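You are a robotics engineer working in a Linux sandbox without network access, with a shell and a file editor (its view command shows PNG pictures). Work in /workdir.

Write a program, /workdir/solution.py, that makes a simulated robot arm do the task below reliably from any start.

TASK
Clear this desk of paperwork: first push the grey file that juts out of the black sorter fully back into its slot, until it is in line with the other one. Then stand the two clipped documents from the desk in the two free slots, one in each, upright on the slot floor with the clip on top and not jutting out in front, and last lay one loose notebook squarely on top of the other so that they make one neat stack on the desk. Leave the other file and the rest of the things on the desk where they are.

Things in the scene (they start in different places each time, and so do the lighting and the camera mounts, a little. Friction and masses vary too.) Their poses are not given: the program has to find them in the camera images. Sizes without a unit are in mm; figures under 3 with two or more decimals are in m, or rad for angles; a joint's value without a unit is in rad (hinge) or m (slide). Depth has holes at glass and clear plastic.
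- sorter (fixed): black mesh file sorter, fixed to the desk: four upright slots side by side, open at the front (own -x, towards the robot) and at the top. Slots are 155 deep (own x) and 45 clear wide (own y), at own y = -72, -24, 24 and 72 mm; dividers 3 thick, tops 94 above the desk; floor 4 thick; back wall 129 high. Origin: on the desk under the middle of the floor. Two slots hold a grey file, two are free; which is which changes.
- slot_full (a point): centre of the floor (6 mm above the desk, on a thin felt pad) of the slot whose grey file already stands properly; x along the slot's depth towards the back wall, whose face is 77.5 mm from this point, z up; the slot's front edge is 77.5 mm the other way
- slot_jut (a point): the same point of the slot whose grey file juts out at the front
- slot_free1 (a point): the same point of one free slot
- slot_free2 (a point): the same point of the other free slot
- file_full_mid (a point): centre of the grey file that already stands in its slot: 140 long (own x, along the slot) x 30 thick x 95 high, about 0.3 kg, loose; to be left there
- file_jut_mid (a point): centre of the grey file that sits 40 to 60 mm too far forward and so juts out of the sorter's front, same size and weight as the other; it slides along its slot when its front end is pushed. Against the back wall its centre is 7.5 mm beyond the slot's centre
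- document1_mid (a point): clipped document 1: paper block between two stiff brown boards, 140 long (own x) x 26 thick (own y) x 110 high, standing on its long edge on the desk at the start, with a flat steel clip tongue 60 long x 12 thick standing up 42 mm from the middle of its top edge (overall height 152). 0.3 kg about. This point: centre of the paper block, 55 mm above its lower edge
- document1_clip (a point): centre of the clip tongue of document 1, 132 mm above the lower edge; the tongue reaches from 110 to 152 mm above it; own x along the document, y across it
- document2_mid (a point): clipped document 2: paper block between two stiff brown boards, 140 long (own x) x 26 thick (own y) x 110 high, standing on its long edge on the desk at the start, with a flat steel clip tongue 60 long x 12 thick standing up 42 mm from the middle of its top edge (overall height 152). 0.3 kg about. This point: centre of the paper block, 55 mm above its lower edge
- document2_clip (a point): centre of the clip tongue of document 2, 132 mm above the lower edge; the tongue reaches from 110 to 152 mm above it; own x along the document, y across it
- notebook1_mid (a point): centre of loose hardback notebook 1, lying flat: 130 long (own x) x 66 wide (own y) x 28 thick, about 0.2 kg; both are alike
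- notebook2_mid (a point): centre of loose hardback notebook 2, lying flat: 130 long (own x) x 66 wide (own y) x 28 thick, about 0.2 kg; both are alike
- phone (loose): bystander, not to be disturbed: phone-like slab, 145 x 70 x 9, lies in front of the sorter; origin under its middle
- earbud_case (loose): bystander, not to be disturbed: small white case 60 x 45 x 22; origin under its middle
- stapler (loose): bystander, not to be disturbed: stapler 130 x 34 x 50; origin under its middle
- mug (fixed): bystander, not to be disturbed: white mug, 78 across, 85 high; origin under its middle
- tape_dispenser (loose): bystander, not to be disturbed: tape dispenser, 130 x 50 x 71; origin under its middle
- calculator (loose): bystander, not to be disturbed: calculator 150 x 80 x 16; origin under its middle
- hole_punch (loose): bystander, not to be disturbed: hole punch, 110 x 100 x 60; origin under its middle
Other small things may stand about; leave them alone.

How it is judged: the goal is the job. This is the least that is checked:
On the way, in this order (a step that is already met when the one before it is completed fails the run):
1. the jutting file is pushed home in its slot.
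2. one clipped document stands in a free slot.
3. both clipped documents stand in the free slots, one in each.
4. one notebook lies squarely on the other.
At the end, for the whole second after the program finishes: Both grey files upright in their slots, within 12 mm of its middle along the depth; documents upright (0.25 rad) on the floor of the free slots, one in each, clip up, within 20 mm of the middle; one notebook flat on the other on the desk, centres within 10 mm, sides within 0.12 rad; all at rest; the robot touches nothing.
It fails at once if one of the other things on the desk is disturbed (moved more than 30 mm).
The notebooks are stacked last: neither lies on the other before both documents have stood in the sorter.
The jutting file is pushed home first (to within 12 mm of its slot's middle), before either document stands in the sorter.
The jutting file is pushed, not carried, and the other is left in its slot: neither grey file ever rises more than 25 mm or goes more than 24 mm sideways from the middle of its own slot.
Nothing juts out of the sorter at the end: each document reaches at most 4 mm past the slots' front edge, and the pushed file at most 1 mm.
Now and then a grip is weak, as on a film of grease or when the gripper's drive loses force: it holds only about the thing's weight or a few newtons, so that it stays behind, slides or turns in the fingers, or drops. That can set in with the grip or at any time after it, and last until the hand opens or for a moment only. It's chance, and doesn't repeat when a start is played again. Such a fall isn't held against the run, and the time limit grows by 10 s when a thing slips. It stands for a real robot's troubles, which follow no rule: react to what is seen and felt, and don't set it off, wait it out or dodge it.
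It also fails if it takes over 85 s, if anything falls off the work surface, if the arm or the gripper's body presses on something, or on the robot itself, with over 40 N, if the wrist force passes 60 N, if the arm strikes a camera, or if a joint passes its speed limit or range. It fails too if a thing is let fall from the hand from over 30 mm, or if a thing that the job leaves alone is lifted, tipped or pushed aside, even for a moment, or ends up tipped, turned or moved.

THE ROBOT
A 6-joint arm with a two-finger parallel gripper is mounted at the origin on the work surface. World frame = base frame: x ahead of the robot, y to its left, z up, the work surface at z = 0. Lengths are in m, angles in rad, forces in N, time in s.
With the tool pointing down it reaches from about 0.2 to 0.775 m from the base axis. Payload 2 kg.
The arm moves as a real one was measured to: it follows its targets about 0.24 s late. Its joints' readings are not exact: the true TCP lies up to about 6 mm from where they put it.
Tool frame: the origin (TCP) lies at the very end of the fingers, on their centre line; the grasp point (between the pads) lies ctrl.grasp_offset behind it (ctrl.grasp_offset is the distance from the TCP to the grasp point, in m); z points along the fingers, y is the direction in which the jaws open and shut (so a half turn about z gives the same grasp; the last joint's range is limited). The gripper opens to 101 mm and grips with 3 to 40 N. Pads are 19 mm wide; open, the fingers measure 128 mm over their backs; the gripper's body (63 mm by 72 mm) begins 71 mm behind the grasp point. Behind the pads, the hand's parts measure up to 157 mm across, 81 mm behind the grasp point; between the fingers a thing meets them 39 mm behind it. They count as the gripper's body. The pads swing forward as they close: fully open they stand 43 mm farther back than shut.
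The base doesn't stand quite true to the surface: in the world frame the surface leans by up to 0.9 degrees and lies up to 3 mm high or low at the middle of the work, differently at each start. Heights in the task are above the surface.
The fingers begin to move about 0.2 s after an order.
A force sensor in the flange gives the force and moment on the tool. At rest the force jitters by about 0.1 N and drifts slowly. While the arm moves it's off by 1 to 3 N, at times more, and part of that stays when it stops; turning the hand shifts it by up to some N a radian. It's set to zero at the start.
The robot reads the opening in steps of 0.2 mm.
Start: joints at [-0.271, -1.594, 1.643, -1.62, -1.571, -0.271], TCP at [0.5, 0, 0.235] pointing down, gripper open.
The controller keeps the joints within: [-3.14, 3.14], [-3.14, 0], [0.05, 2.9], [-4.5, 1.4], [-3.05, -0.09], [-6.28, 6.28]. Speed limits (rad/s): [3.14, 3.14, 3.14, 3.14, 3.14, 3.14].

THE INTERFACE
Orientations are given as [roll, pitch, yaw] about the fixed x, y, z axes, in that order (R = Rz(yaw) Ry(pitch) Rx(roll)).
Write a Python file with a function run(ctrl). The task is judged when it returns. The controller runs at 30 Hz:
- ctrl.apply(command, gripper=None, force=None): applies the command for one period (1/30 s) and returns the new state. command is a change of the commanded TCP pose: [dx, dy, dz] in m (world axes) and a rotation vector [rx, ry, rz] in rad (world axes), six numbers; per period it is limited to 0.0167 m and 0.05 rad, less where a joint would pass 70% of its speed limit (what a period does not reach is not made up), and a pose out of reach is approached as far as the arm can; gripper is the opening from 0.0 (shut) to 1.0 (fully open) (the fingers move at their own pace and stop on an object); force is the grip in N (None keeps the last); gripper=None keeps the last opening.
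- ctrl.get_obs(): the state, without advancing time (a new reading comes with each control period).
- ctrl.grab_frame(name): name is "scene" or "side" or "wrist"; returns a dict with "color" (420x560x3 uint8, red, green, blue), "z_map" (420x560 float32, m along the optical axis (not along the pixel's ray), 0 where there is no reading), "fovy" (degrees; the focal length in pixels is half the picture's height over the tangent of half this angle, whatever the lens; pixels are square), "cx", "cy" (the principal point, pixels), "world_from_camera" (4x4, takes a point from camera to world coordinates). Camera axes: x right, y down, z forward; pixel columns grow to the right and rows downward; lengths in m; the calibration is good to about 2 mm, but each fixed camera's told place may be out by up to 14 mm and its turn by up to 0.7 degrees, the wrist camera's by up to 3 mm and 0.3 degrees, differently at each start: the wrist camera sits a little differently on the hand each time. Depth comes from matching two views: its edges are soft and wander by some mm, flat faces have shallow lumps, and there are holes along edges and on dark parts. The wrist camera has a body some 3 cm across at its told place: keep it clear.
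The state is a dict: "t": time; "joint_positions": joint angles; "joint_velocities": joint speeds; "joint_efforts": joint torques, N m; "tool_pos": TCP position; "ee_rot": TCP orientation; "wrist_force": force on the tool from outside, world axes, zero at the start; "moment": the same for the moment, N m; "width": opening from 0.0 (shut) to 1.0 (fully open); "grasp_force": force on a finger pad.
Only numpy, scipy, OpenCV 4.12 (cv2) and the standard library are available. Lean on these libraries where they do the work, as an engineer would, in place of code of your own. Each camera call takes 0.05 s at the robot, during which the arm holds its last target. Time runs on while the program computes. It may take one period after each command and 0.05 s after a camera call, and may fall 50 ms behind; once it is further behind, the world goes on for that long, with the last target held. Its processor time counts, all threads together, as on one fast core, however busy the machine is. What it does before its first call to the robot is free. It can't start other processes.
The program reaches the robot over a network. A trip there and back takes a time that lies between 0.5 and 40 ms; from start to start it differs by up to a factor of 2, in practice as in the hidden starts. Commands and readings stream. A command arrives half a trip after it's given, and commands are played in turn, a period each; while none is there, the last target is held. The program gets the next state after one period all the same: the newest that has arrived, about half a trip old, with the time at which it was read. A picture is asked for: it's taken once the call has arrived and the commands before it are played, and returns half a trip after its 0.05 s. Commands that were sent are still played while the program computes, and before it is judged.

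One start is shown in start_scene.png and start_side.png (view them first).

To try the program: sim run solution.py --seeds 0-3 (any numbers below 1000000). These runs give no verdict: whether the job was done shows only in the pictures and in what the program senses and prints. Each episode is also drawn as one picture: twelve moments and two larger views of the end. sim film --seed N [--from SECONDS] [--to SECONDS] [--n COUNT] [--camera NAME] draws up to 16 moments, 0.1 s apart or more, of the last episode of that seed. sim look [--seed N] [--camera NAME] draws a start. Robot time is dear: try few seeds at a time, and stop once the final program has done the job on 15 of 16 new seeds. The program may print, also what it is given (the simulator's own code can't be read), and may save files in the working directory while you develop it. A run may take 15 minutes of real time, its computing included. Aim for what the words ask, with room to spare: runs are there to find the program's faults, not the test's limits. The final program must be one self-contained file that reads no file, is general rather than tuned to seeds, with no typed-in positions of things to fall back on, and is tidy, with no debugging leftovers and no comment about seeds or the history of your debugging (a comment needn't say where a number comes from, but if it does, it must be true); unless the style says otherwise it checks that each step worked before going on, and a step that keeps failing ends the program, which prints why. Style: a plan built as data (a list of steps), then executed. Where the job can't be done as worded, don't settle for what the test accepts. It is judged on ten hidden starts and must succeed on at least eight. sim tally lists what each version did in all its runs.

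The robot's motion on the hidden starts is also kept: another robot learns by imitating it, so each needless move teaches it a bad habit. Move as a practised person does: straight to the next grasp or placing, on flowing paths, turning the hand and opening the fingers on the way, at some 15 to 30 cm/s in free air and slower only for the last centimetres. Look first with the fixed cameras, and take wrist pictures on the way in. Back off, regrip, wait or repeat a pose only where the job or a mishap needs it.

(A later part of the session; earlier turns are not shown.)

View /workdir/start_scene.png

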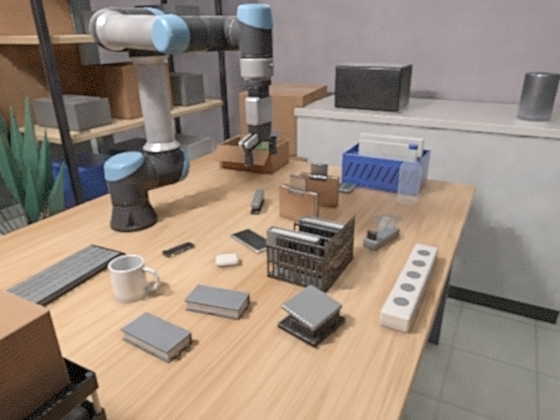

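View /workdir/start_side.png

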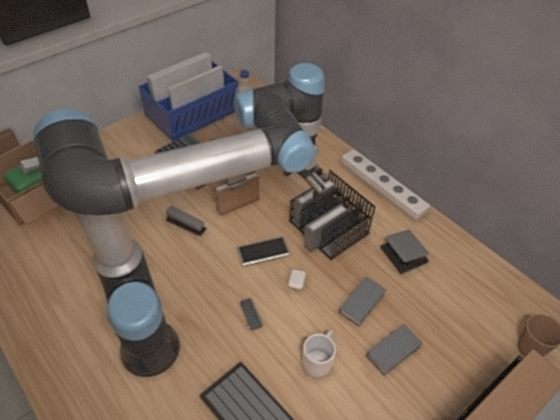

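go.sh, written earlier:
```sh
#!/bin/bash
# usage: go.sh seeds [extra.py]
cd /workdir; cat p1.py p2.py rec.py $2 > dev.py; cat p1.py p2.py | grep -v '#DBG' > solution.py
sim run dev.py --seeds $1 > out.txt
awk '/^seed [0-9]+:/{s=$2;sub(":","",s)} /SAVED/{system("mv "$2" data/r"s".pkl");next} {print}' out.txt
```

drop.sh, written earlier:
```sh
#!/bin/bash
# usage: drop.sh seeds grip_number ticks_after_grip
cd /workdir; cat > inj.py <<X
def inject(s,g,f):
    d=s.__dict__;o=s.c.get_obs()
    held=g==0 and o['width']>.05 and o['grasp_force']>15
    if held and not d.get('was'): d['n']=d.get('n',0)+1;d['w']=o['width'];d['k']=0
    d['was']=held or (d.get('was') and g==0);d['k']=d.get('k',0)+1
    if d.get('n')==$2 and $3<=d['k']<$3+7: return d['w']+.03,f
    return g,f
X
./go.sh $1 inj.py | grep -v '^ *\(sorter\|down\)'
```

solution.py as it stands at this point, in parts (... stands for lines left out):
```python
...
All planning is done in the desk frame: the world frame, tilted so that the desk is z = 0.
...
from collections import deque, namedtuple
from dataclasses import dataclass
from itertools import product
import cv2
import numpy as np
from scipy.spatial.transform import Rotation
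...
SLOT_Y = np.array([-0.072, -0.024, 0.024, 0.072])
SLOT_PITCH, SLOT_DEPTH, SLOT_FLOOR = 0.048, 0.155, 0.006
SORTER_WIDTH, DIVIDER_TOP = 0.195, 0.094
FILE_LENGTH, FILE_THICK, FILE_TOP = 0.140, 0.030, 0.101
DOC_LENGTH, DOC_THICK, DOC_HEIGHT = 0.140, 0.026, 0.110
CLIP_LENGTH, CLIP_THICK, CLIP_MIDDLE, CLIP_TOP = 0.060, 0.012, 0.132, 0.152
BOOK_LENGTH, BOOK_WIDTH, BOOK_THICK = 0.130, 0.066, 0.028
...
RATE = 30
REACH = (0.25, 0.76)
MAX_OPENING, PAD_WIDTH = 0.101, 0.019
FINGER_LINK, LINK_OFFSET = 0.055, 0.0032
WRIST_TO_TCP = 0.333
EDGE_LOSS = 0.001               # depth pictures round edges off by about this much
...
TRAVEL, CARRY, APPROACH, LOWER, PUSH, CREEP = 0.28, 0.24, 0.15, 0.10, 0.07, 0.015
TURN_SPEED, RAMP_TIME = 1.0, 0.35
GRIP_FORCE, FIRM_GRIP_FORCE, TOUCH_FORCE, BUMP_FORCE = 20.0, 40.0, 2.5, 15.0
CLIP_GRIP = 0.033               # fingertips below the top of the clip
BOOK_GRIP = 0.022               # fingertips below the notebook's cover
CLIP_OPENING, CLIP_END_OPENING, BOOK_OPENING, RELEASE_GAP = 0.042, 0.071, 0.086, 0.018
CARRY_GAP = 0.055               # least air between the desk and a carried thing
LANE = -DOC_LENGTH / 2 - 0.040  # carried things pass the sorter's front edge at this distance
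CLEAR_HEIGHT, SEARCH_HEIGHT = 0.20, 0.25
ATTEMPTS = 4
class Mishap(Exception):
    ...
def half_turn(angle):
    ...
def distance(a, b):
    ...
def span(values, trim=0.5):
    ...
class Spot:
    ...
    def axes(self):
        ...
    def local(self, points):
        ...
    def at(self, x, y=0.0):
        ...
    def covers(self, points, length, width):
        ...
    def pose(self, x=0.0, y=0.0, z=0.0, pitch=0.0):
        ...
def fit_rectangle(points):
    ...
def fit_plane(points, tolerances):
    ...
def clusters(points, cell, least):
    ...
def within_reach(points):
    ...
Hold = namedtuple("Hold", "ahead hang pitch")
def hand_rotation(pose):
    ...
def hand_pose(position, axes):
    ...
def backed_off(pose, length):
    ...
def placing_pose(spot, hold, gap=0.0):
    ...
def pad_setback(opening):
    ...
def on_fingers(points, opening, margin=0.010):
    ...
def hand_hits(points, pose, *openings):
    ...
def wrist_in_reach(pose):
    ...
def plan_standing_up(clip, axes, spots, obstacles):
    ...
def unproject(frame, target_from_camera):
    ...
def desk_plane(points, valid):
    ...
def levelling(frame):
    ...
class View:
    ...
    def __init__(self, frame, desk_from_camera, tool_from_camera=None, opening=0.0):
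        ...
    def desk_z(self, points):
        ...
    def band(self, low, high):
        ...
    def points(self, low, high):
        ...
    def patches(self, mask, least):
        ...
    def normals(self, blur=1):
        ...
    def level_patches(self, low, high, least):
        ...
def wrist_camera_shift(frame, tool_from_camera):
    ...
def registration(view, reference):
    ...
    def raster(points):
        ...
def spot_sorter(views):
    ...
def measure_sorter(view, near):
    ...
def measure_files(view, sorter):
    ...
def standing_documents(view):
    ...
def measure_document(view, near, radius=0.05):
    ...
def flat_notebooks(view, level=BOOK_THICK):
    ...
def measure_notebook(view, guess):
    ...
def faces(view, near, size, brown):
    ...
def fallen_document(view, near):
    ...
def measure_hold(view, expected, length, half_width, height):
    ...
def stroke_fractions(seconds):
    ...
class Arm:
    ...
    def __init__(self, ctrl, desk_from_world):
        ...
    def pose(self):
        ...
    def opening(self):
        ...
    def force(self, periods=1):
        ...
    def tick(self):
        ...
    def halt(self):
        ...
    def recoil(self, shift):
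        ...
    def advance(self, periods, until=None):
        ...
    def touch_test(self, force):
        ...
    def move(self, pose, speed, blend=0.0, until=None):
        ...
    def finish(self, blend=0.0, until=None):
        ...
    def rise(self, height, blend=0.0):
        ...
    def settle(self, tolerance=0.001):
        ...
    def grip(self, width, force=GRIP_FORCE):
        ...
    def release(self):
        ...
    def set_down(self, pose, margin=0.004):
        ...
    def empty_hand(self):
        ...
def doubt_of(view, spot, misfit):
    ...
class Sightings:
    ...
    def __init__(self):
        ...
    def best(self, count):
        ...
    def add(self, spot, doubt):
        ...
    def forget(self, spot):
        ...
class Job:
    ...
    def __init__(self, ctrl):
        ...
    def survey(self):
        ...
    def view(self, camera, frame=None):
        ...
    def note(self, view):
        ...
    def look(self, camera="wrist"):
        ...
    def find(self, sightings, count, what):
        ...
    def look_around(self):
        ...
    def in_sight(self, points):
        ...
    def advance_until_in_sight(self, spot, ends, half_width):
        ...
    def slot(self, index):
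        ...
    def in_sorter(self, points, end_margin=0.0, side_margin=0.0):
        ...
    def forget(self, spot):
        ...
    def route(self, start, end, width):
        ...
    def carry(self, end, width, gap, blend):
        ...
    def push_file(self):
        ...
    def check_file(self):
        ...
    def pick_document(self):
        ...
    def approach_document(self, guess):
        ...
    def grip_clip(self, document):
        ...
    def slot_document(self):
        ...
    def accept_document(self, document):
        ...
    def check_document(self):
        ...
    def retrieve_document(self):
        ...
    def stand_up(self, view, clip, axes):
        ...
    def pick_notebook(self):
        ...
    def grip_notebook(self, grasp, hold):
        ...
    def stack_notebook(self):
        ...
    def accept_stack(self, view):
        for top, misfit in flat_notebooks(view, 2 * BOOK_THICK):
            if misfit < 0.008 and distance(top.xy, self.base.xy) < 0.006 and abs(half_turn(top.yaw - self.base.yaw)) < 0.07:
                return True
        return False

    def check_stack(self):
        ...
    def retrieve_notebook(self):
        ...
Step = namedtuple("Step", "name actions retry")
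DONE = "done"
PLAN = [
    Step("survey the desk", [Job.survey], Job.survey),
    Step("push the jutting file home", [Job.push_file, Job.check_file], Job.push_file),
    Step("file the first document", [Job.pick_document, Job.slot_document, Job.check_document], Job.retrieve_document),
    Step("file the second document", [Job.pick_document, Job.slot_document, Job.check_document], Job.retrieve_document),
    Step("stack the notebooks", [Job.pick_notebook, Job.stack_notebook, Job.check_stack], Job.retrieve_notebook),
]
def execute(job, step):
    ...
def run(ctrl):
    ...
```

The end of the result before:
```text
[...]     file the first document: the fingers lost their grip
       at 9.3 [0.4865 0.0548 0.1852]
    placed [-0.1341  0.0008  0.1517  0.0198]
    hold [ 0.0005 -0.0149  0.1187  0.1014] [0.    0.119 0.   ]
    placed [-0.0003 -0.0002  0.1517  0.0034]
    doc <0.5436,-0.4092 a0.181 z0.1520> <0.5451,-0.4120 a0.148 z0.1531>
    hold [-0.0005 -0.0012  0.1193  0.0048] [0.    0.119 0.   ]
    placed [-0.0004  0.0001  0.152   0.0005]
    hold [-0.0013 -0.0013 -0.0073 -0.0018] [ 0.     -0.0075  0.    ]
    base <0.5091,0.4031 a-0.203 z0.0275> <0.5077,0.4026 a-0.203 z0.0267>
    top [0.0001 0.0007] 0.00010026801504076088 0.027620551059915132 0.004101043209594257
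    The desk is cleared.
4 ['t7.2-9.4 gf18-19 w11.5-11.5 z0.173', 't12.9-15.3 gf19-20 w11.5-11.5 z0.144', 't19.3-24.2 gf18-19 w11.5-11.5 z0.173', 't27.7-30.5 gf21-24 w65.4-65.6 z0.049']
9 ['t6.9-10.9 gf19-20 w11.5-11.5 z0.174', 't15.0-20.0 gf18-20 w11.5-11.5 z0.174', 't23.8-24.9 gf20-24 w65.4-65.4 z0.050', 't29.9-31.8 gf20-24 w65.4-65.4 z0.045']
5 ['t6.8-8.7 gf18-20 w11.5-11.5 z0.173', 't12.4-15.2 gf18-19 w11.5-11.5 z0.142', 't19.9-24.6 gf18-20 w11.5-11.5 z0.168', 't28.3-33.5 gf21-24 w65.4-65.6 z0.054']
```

```bash
cd /workdir; grep -n "DBG\|print(\|seed" solution.py; wc -l solution.py; awk 'length>120{print FILENAME":"NR": "length}' solution.py; sed -n 1,50p solution.py; sed -n '/^class View/,/^def wrist_camera_shift/p' solution.py; python3 - <<'E'
import ast,re
s=open('/workdir/solution.py').read();t=ast.parse(s)
names={n.name for n in ast.walk(t) if isinstance(n,(ast.FunctionDef,ast.ClassDef))}|{n.id for n in ast.walk(t) if isinstance(n,ast.Name)}
print('used once:',[n for n in names if len(re.findall(r'\b'+n+r'\b',s))==1])
E
```

```text
465:    for seed in view.patches(mask & smooth, 600):
466:        centre = seed.mean(0)
467:        basis = np.linalg.svd(seed - centre, full_matrices=False)[2].T
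1106:            print(f"{step.name}: {mishap}")
1115:            print(f"Stopped: could not {step.name} in {ATTEMPTS} attempts.")
1117:    print("The desk is cleared.")
1117 solution.py
solution.py:1043: 124
"""Clear the desk: push the jutting file home, file two documents, stack two notebooks.

All planning is done in the desk frame: the world frame, tilted so that the desk is z = 0.
A hand pose is [x, y, z, yaw, pitch, roll]; with pitch = roll = 0 the fingers point down.
"""
from collections import deque, namedtuple
from dataclasses import dataclass
from itertools import product

import cv2
import numpy as np
from scipy.spatial.transform import Rotation

cv2.setNumThreads(1)

# Things (m)
SLOT_Y = np.array([-0.072, -0.024, 0.024, 0.072])
SLOT_PITCH, SLOT_DEPTH, SLOT_FLOOR = 0.048, 0.155, 0.006
SORTER_WIDTH, DIVIDER_TOP = 0.195, 0.094
FILE_LENGTH, FILE_THICK, FILE_TOP = 0.140, 0.030, 0.101
DOC_LENGTH, DOC_THICK, DOC_HEIGHT = 0.140, 0.026, 0.110
CLIP_LENGTH, CLIP_THICK, CLIP_MIDDLE, CLIP_TOP = 0.060, 0.012, 0.132, 0.152
BOOK_LENGTH, BOOK_WIDTH, BOOK_THICK = 0.130, 0.066, 0.028

# Robot
RATE = 30
REACH = (0.25, 0.76)
MAX_OPENING, PAD_WIDTH = 0.101, 0.019
FINGER_LINK, LINK_OFFSET = 0.055, 0.0032
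WRIST_TO_TCP = 0.333
EDGE_LOSS = 0.001               # depth pictures round edges off by about this much

# Motion (m/s, rad/s, s, N)
TRAVEL, CARRY, APPROACH, LOWER, PUSH, CREEP = 0.28, 0.24, 0.15, 0.10, 0.07, 0.015
TURN_SPEED, RAMP_TIME = 1.0, 0.35
GRIP_FORCE, FIRM_GRIP_FORCE, TOUCH_FORCE, BUMP_FORCE = 20.0, 40.0, 2.5, 15.0
CLIP_GRIP = 0.033               # fingertips below the top of the clip
BOOK_GRIP = 0.022               # fingertips below the notebook's cover
CLIP_OPENING, CLIP_END_OPENING, BOOK_OPENING, RELEASE_GAP = 0.042, 0.071, 0.086, 0.018
CARRY_GAP = 0.055               # least air between the desk and a carried thing
LANE = -DOC_LENGTH / 2 - 0.040  # carried things pass the sorter's front edge at this distance
CLEAR_HEIGHT, SEARCH_HEIGHT = 0.20, 0.25
ATTEMPTS = 4


class Mishap(Exception):
    """A step did not go as planned."""


# ---------------------------------------------------------------- geometry
class View:
    """One depth picture as points in the desk frame, z being the height above the desk in it."""

    def __init__(self, frame, desk_from_camera, tool_from_camera=None, opening=0.0):
        self.grid, self.valid = unproject(frame, desk_from_camera)
        if tool_from_camera is not None:
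            self.in_tool = cv2.transform(self.grid, (tool_from_camera @ np.linalg.inv(desk_from_camera))[:3])
            self.valid &= ~on_fingers(self.in_tool, opening) & (frame["z_map"] > 0.105)  # nearer is the gripper's body
        self.color = frame["color"]
        self.eye = desk_from_camera[:3, 3]
        self.plane = desk_plane(self.grid, self.valid).astype(np.float32)
        self.grid[..., 2] -= self.desk_z(self.grid)
        self.height = np.ascontiguousarray(self.grid[..., 2])

    def desk_z(self, points):
        """Where the arm will meet the desk here; its readings err differently in each posture."""
        return points[..., 0] * self.plane[0] + points[..., 1] * self.plane[1] + self.plane[2]

    def band(self, low, high):
        return self.valid & (self.height > low) & (self.height < high)

    def points(self, low, high):
        return self.grid[self.band(low, high)]

    def patches(self, mask, least):
        """The points of each connected region of a mask."""
        mask = cv2.morphologyEx(mask.astype(np.uint8), cv2.MORPH_OPEN, np.ones((3, 3), np.uint8))
        _, labels, stats, _ = cv2.connectedComponentsWithStats(mask, connectivity=4)
        return [self.grid[y:y + h, x:x + w][labels[y:y + h, x:x + w] == i]
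                for i, (x, y, w, h, area) in enumerate(stats) if i and area >= least]

    def normals(self, blur=1):
        grid = cv2.GaussianBlur(self.grid, (0, 0), blur)
        dx, dy = (cv2.split(cv2.Sobel(grid, cv2.CV_32F, *order)) for order in ((1, 0), (0, 1)))
        normal = [dx[i - 2] * dy[i - 1] - dx[i - 1] * dy[i - 2] for i in range(3)]
        length = np.sqrt(sum(part * part for part in normal)) + 1e-12
        return cv2.merge([part / length for part in normal])

    def level_patches(self, low, high, least):
        """The upward faces between two heights."""
        band = self.band(low, high)
        core = (band & (np.abs(self.normals()[..., 2]) > 0.7)).astype(np.uint8)
        core = cv2.dilate(cv2.erode(core, np.ones((3, 3), np.uint8)), np.ones((7, 7), np.uint8))
        return self.patches(band & (core > 0), least)


def wrist_camera_shift(frame, tool_from_camera):
used once: ['Exception', 'reversed', 'map', 'zip', 'list']
```

```bash
cd /workdir; python3 - <<'E'
import re
s=open('p1.py').read();s=re.sub(r'\bseed\b','core',s);open('p1.py','w').write(s)
s=open('p2.py').read()
s=s.replace('''            if misfit < 0.008 and distance(top.xy, self.base.xy) < 0.006 and abs(half_turn(top.yaw - self.base.yaw)) < 0.07:
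''','''            skew = abs(half_turn(top.yaw - self.base.yaw))
            if misfit < 0.008 and distance(top.xy, self.base.xy) < 0.006 and skew < 0.07:
''');open('p2.py','w').write(s)
E
cat p1.py p2.py | grep -v '#DBG' > solution.py; sim run solution.py --seeds 100-107
```

```text
seed 100: ran (31.97 s, 0.16 s of it while the program computed)
  peaks (forces smoothed over 0.04 s; joint_speed as a share of its limit): {'wrist_N': 16.73, 'joint_speed': 0.17}
  printed:
    The desk is cleared.
seed 101: ran (31.59 s, 0.16 s of it while the program computed)
  peaks (forces smoothed over 0.04 s; joint_speed as a share of its limit): {'wrist_N': 18.59, 'joint_speed': 0.21}
  printed:
    The desk is cleared.
seed 102: ran (31.73 s, 0.16 s of it while the program computed)
  peaks (forces smoothed over 0.04 s; joint_speed as a share of its limit): {'wrist_N': 13.18, 'joint_speed': 0.19}
  printed:
    The desk is cleared.
seed 103: ran (29.41 s, 0.16 s of it while the program computed)
  peaks (forces smoothed over 0.04 s; joint_speed as a share of its limit): {'wrist_N': 15.27, 'joint_speed': 0.21}
  printed:
    The desk is cleared.
seed 104: ran (30.02 s, 0.13 s of it while the program computed)
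  peaks (forces smoothed over 0.04 s; joint_speed as a share of its limit): {'wrist_N': 14.18, 'joint_speed': 0.32}
  printed:
    The desk is cleared.
seed 105: ran (31.49 s, 0.14 s of it while the program computed)
  peaks (forces smoothed over 0.04 s; joint_speed as a share of its limit): {'wrist_N': 13.57, 'joint_speed': 0.18}
  printed:
    The desk is cleared.
seed 106: ran (33.19 s, 0.14 s of it while the program computed)
  peaks (forces smoothed over 0.04 s; joint_speed as a share of its limit): {'wrist_N': 15.49, 'joint_speed': 0.2}
  printed:
    The desk is cleared.
seed 107: ran (31.47 s, 0.14 s of it while the program computed)
  peaks (forces smoothed over 0.04 s; joint_speed as a share of its limit): {'wrist_N': 17.95, 'joint_speed': 0.2}
  printed:
    The desk is cleared.
seed 100 drawn, picture: /workdir/pics/film_52_100.png
seed 101 drawn, picture: /workdir/pics/film_52_101.png
seed 102 drawn, picture: /workdir/pics/film_52_102.png
seed 103 drawn, picture: /workdir/pics/film_52_103.png
seed 104 drawn, picture: /workdir/pics/film_52_104.png
seed 105 drawn, picture: /workdir/pics/film_52_105.png
seed 106 drawn, picture: /workdir/pics/film_52_106.png
seed 107 drawn, picture: /workdir/pics/film_52_107.png
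8 run
```

```bash
cd /workdir; sim run solution.py --seeds 108-115 | grep -v drawn; python3 - <<'E'
import cv2,glob,numpy as np
for name,r in (('a',range(100,108)),('b',range(108,116))):
    I=[]
    for s in r:
        i=cv2.imread(glob.glob(f'pics/film_*_{s}.png')[0])[675:].copy();cv2.putText(i,str(s),(520,30),0,1,(0,255,0),2);I.append(i)
    cv2.imwrite(f'pics/{name}.png',np.vstack([np.hstack(I[k:k+2]) for k in range(0,8,2)]))
E
```

View /workdir/pics/a.png

View /workdir/pics/b.png

```text
seed 108: ran (29.66 s, 0.17 s of it while the program computed)
  peaks (forces smoothed over 0.04 s; joint_speed as a share of its limit): {'wrist_N': 12.04, 'joint_speed': 0.22}
  printed:
    The desk is cleared.
seed 109: ran (31.7 s, 0.18 s of it while the program computed)
  peaks (forces smoothed over 0.04 s; joint_speed as a share of its limit): {'wrist_N': 17.26, 'joint_speed': 0.19}
  printed:
    The desk is cleared.
seed 110: ran (31.87 s, 0.16 s of it while the program computed)
  peaks (forces smoothed over 0.04 s; joint_speed as a share of its limit): {'wrist_N': 18.41, 'joint_speed': 0.18}
  printed:
    The desk is cleared.
seed 111: ran (29.69 s, 0.17 s of it while the program computed)
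  peaks (forces smoothed over 0.04 s; joint_speed as a share of its limit): {'wrist_N': 12.91, 'joint_speed': 0.18}
  printed:
    The desk is cleared.
seed 112: ran (30.82 s, 0.13 s of it while the program computed)
  peaks (forces smoothed over 0.04 s; joint_speed as a share of its limit): {'wrist_N': 13.89, 'joint_speed': 0.19}
  printed:
    The desk is cleared.
seed 113: ran (32.1 s, 0.14 s of it while the program computed)
  peaks (forces smoothed over 0.04 s; joint_speed as a share of its limit): {'wrist_N': 13.19, 'joint_speed': 0.19}
  printed:
    The desk is cleared.
seed 114: ran (32.21 s, 0.13 s of it while the program computed)
  peaks (forces smoothed over 0.04 s; joint_speed as a share of its limit): {'wrist_N': 16.59, 'joint_speed': 0.21}
  printed:
    The desk is cleared.
seed 115: ran (32.57 s, 0.13 s of it while the program computed)
  peaks (forces smoothed over 0.04 s; joint_speed as a share of its limit): {'wrist_N': 11.63, 'joint_speed': 0.19}
  printed:
    The desk is cleared.
8 run
```

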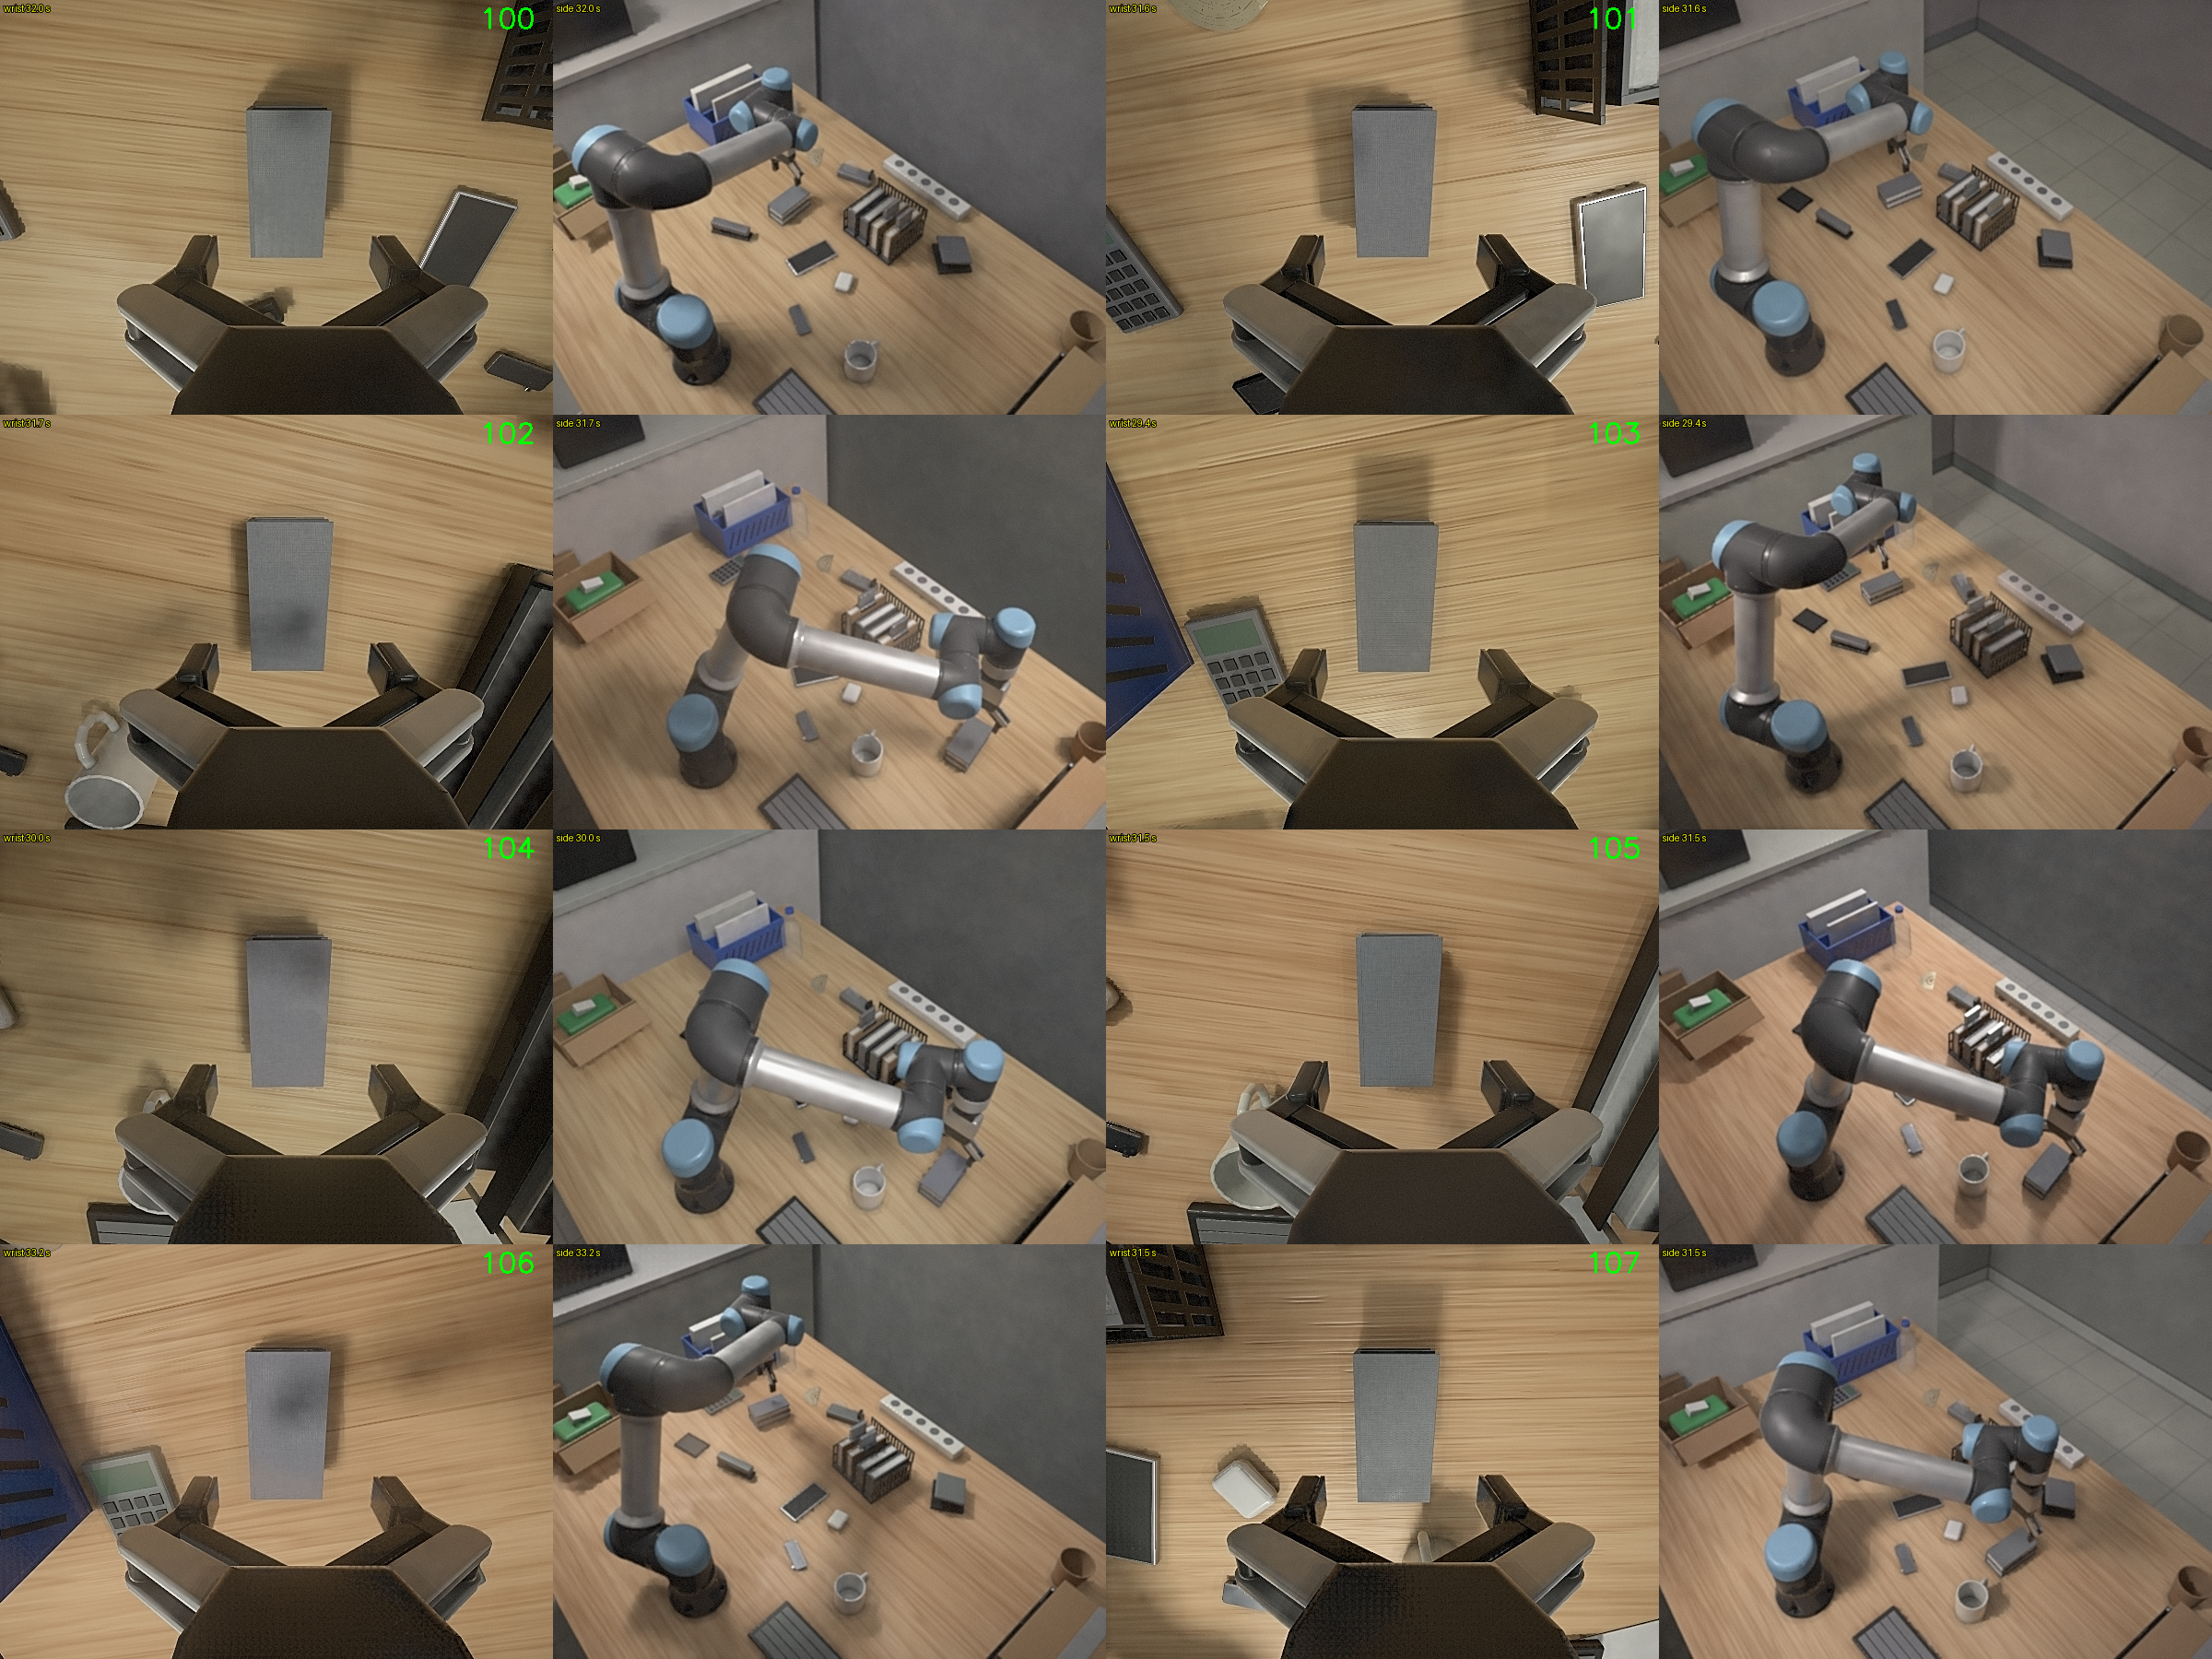

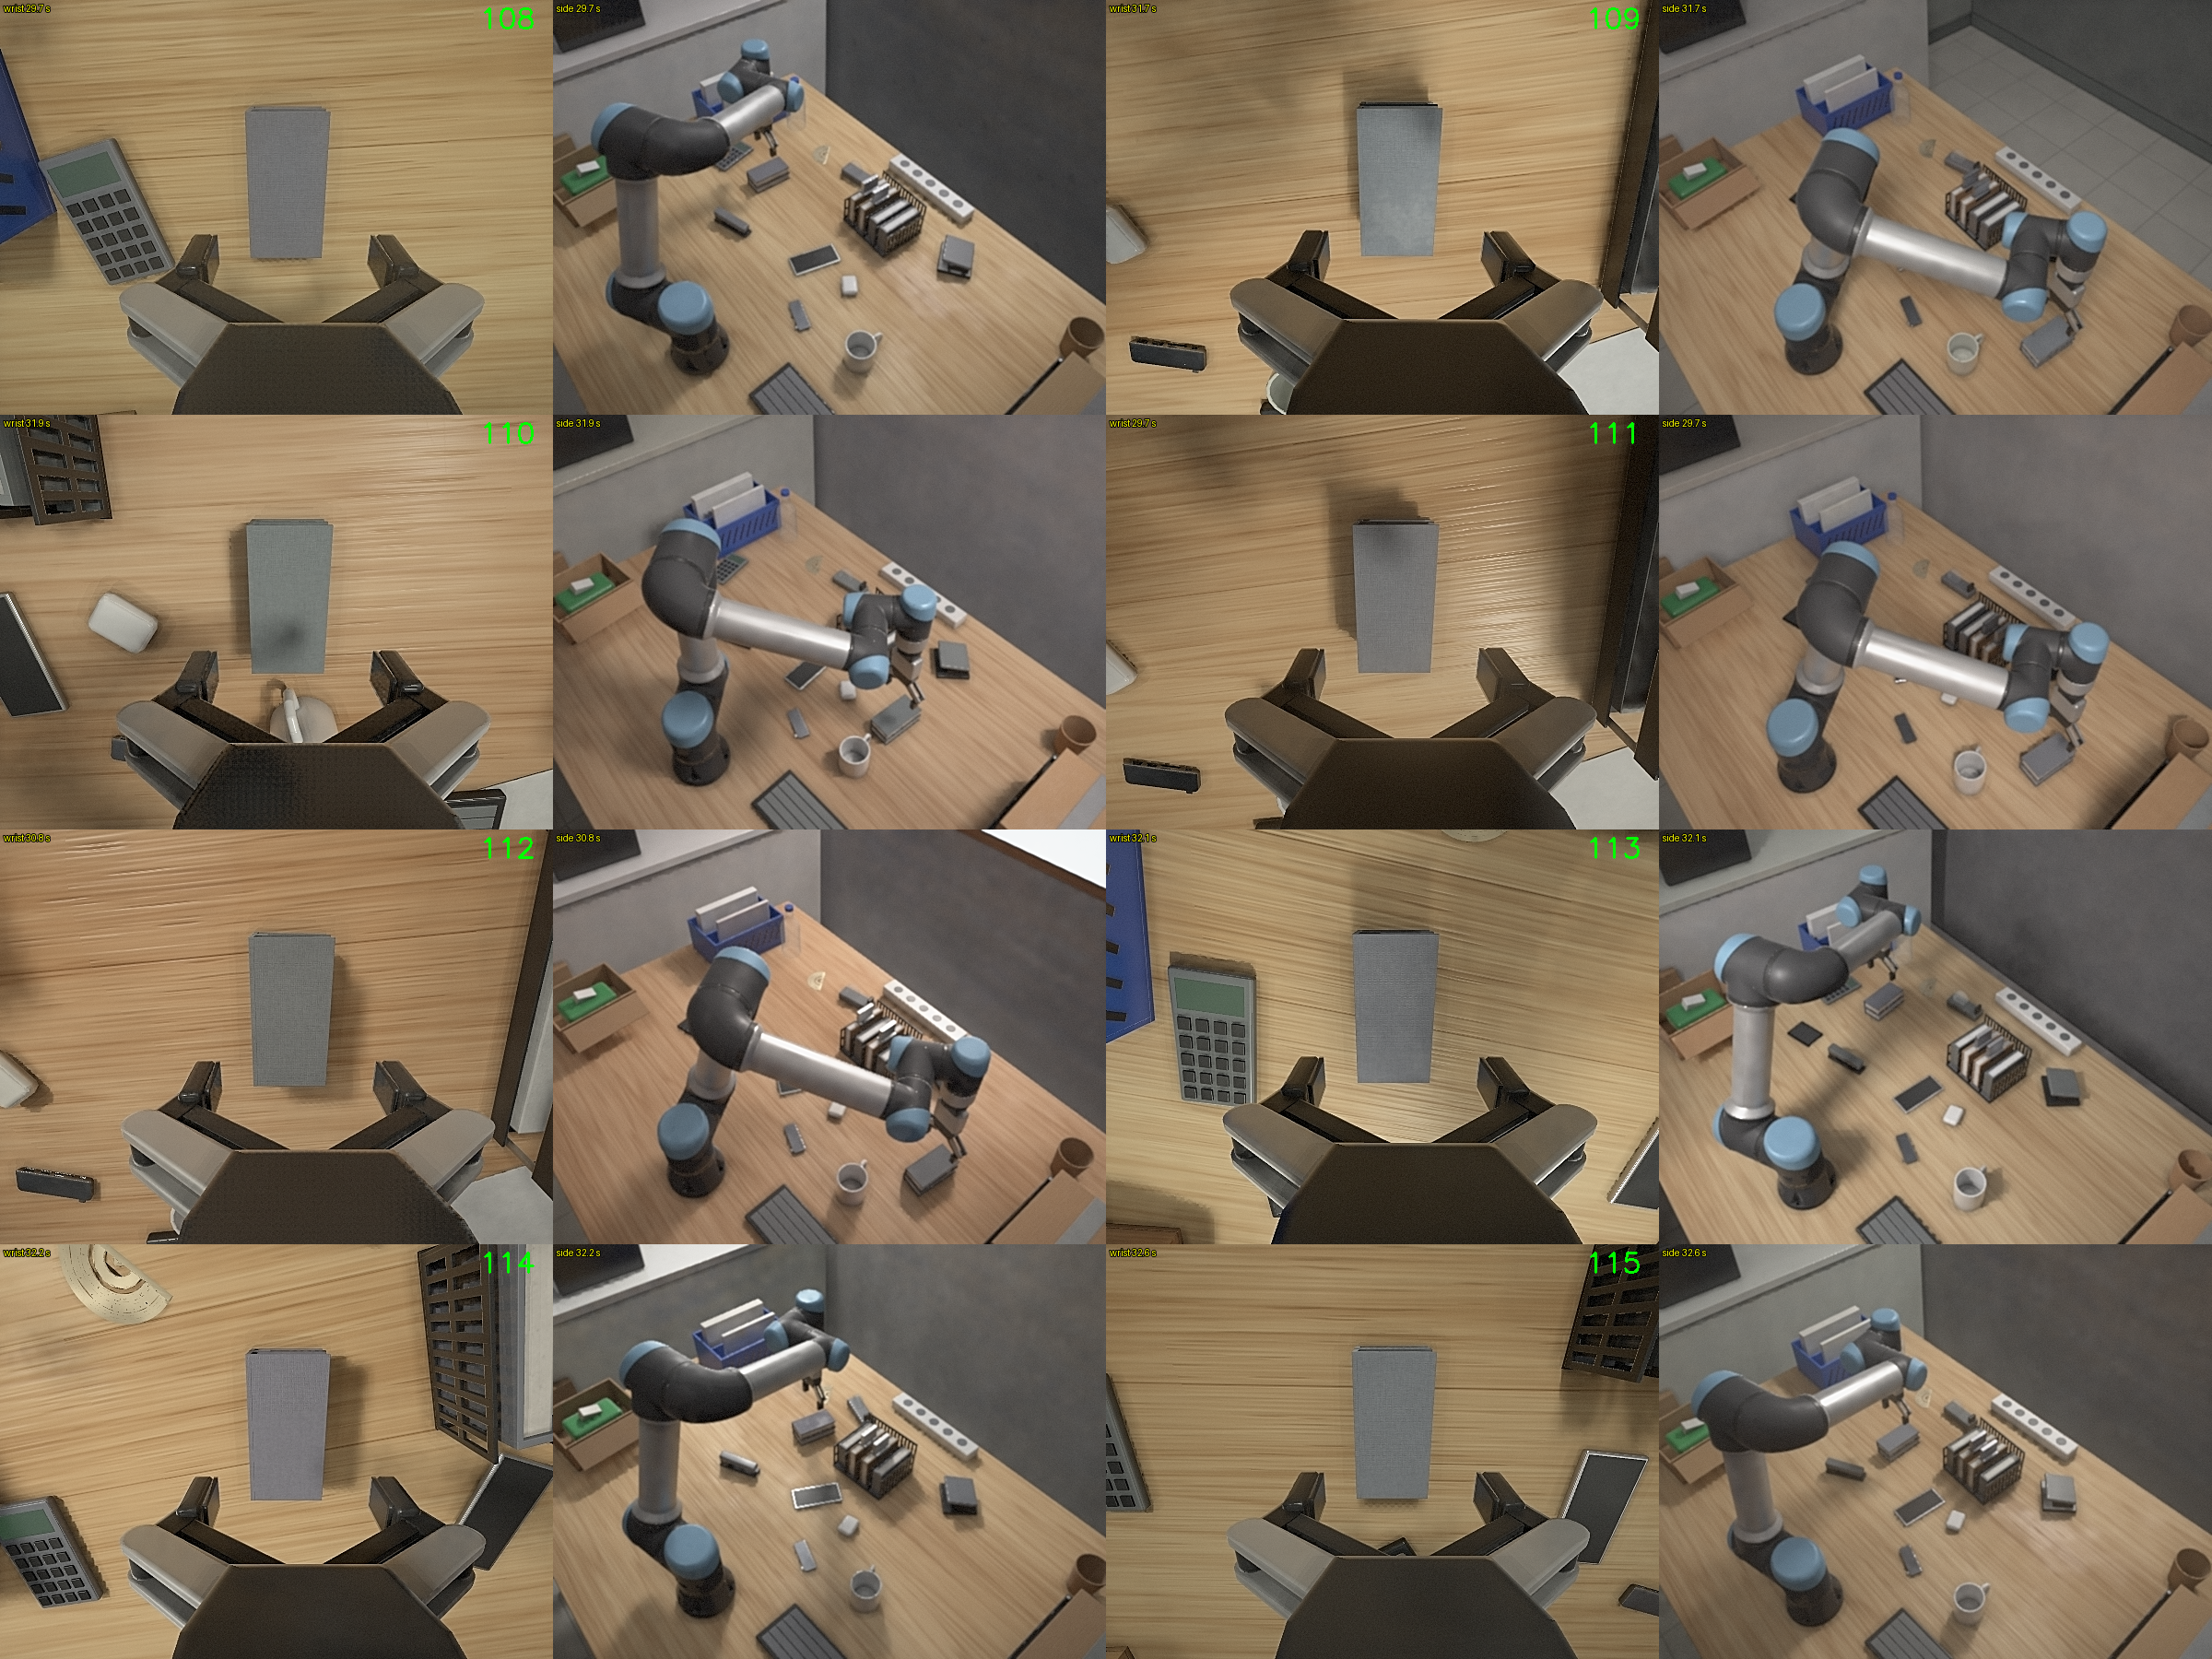

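```bash
cd /workdir; sim tally; mkdir -p dev; mv cap.py dev.py ex1.py gf.py go.sh drop.sh inj.py out.txt p1.py p2.py rec.py show.py t1.py viz.py data dev/; grep -n "^import\|^from\|open(" solution.py; ls
```

```text
versions 1-9: 33 runs
version 10, dev.py: 1 runs, on seeds 13; peak wrist force 14 N, highest fall 33 mm, largest shift of a thing to be left alone 0 mm
version 11, dev.py: 1 runs, on seeds 12; peak wrist force 14 N, highest fall 27 mm, largest shift of a thing to be left alone 0 mm
version 12, dev.py: 1 runs, on seeds 13; peak wrist force 15 N, highest fall 0 mm, largest shift of a thing to be left alone 0 mm
version 13, dev.py: 1 runs, on seeds 14; peak wrist force 15 N, highest fall 0 mm, largest shift of a thing to be left alone 0 mm
version 14, dev.py: 1 runs, on seeds 7; peak wrist force 15 N, highest fall 42 mm, largest shift of a thing to be left alone 5 mm
version 15, dev.py: 1 runs, on seeds 9; peak wrist force 12 N, highest fall 38 mm, largest shift of a thing to be left alone 0 mm
version 16, dev.py: 1 runs, on seeds 4; peak wrist force 53 N, highest fall 15 mm, largest shift of a thing to be left alone 46 mm
version 17, dev.py: 1 runs, on seeds 9; peak wrist force 62 N, highest fall 16 mm, largest shift of a thing to be left alone 0 mm
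version 18, dev.py: 1 runs, on seeds 4; peak wrist force 16 N, highest fall 15 mm, largest shift of a thing to be left alone 0 mm
version 19, dev.py: 1 runs, on seeds 9; peak wrist force 12 N, highest fall 23 mm, largest shift of a thing to be left alone 0 mm
version 20, dev.py: 1 runs, on seeds 5; peak wrist force 16 N, highest fall 20 mm, largest shift of a thing to be left alone 0 mm
version 21, solution.py as it stands: 16 runs, on seeds 100-115; peak wrist force 19 N, highest fall 0 mm, largest shift of a thing to be left alone 0 mm
6:from collections import deque, namedtuple
7:from dataclasses import dataclass
8:from itertools import product
10:import cv2
11:import numpy as np
12:from scipy.spatial.transform import Rotation
dev
pics
solution.py
start_scene.png
start_side.png
```

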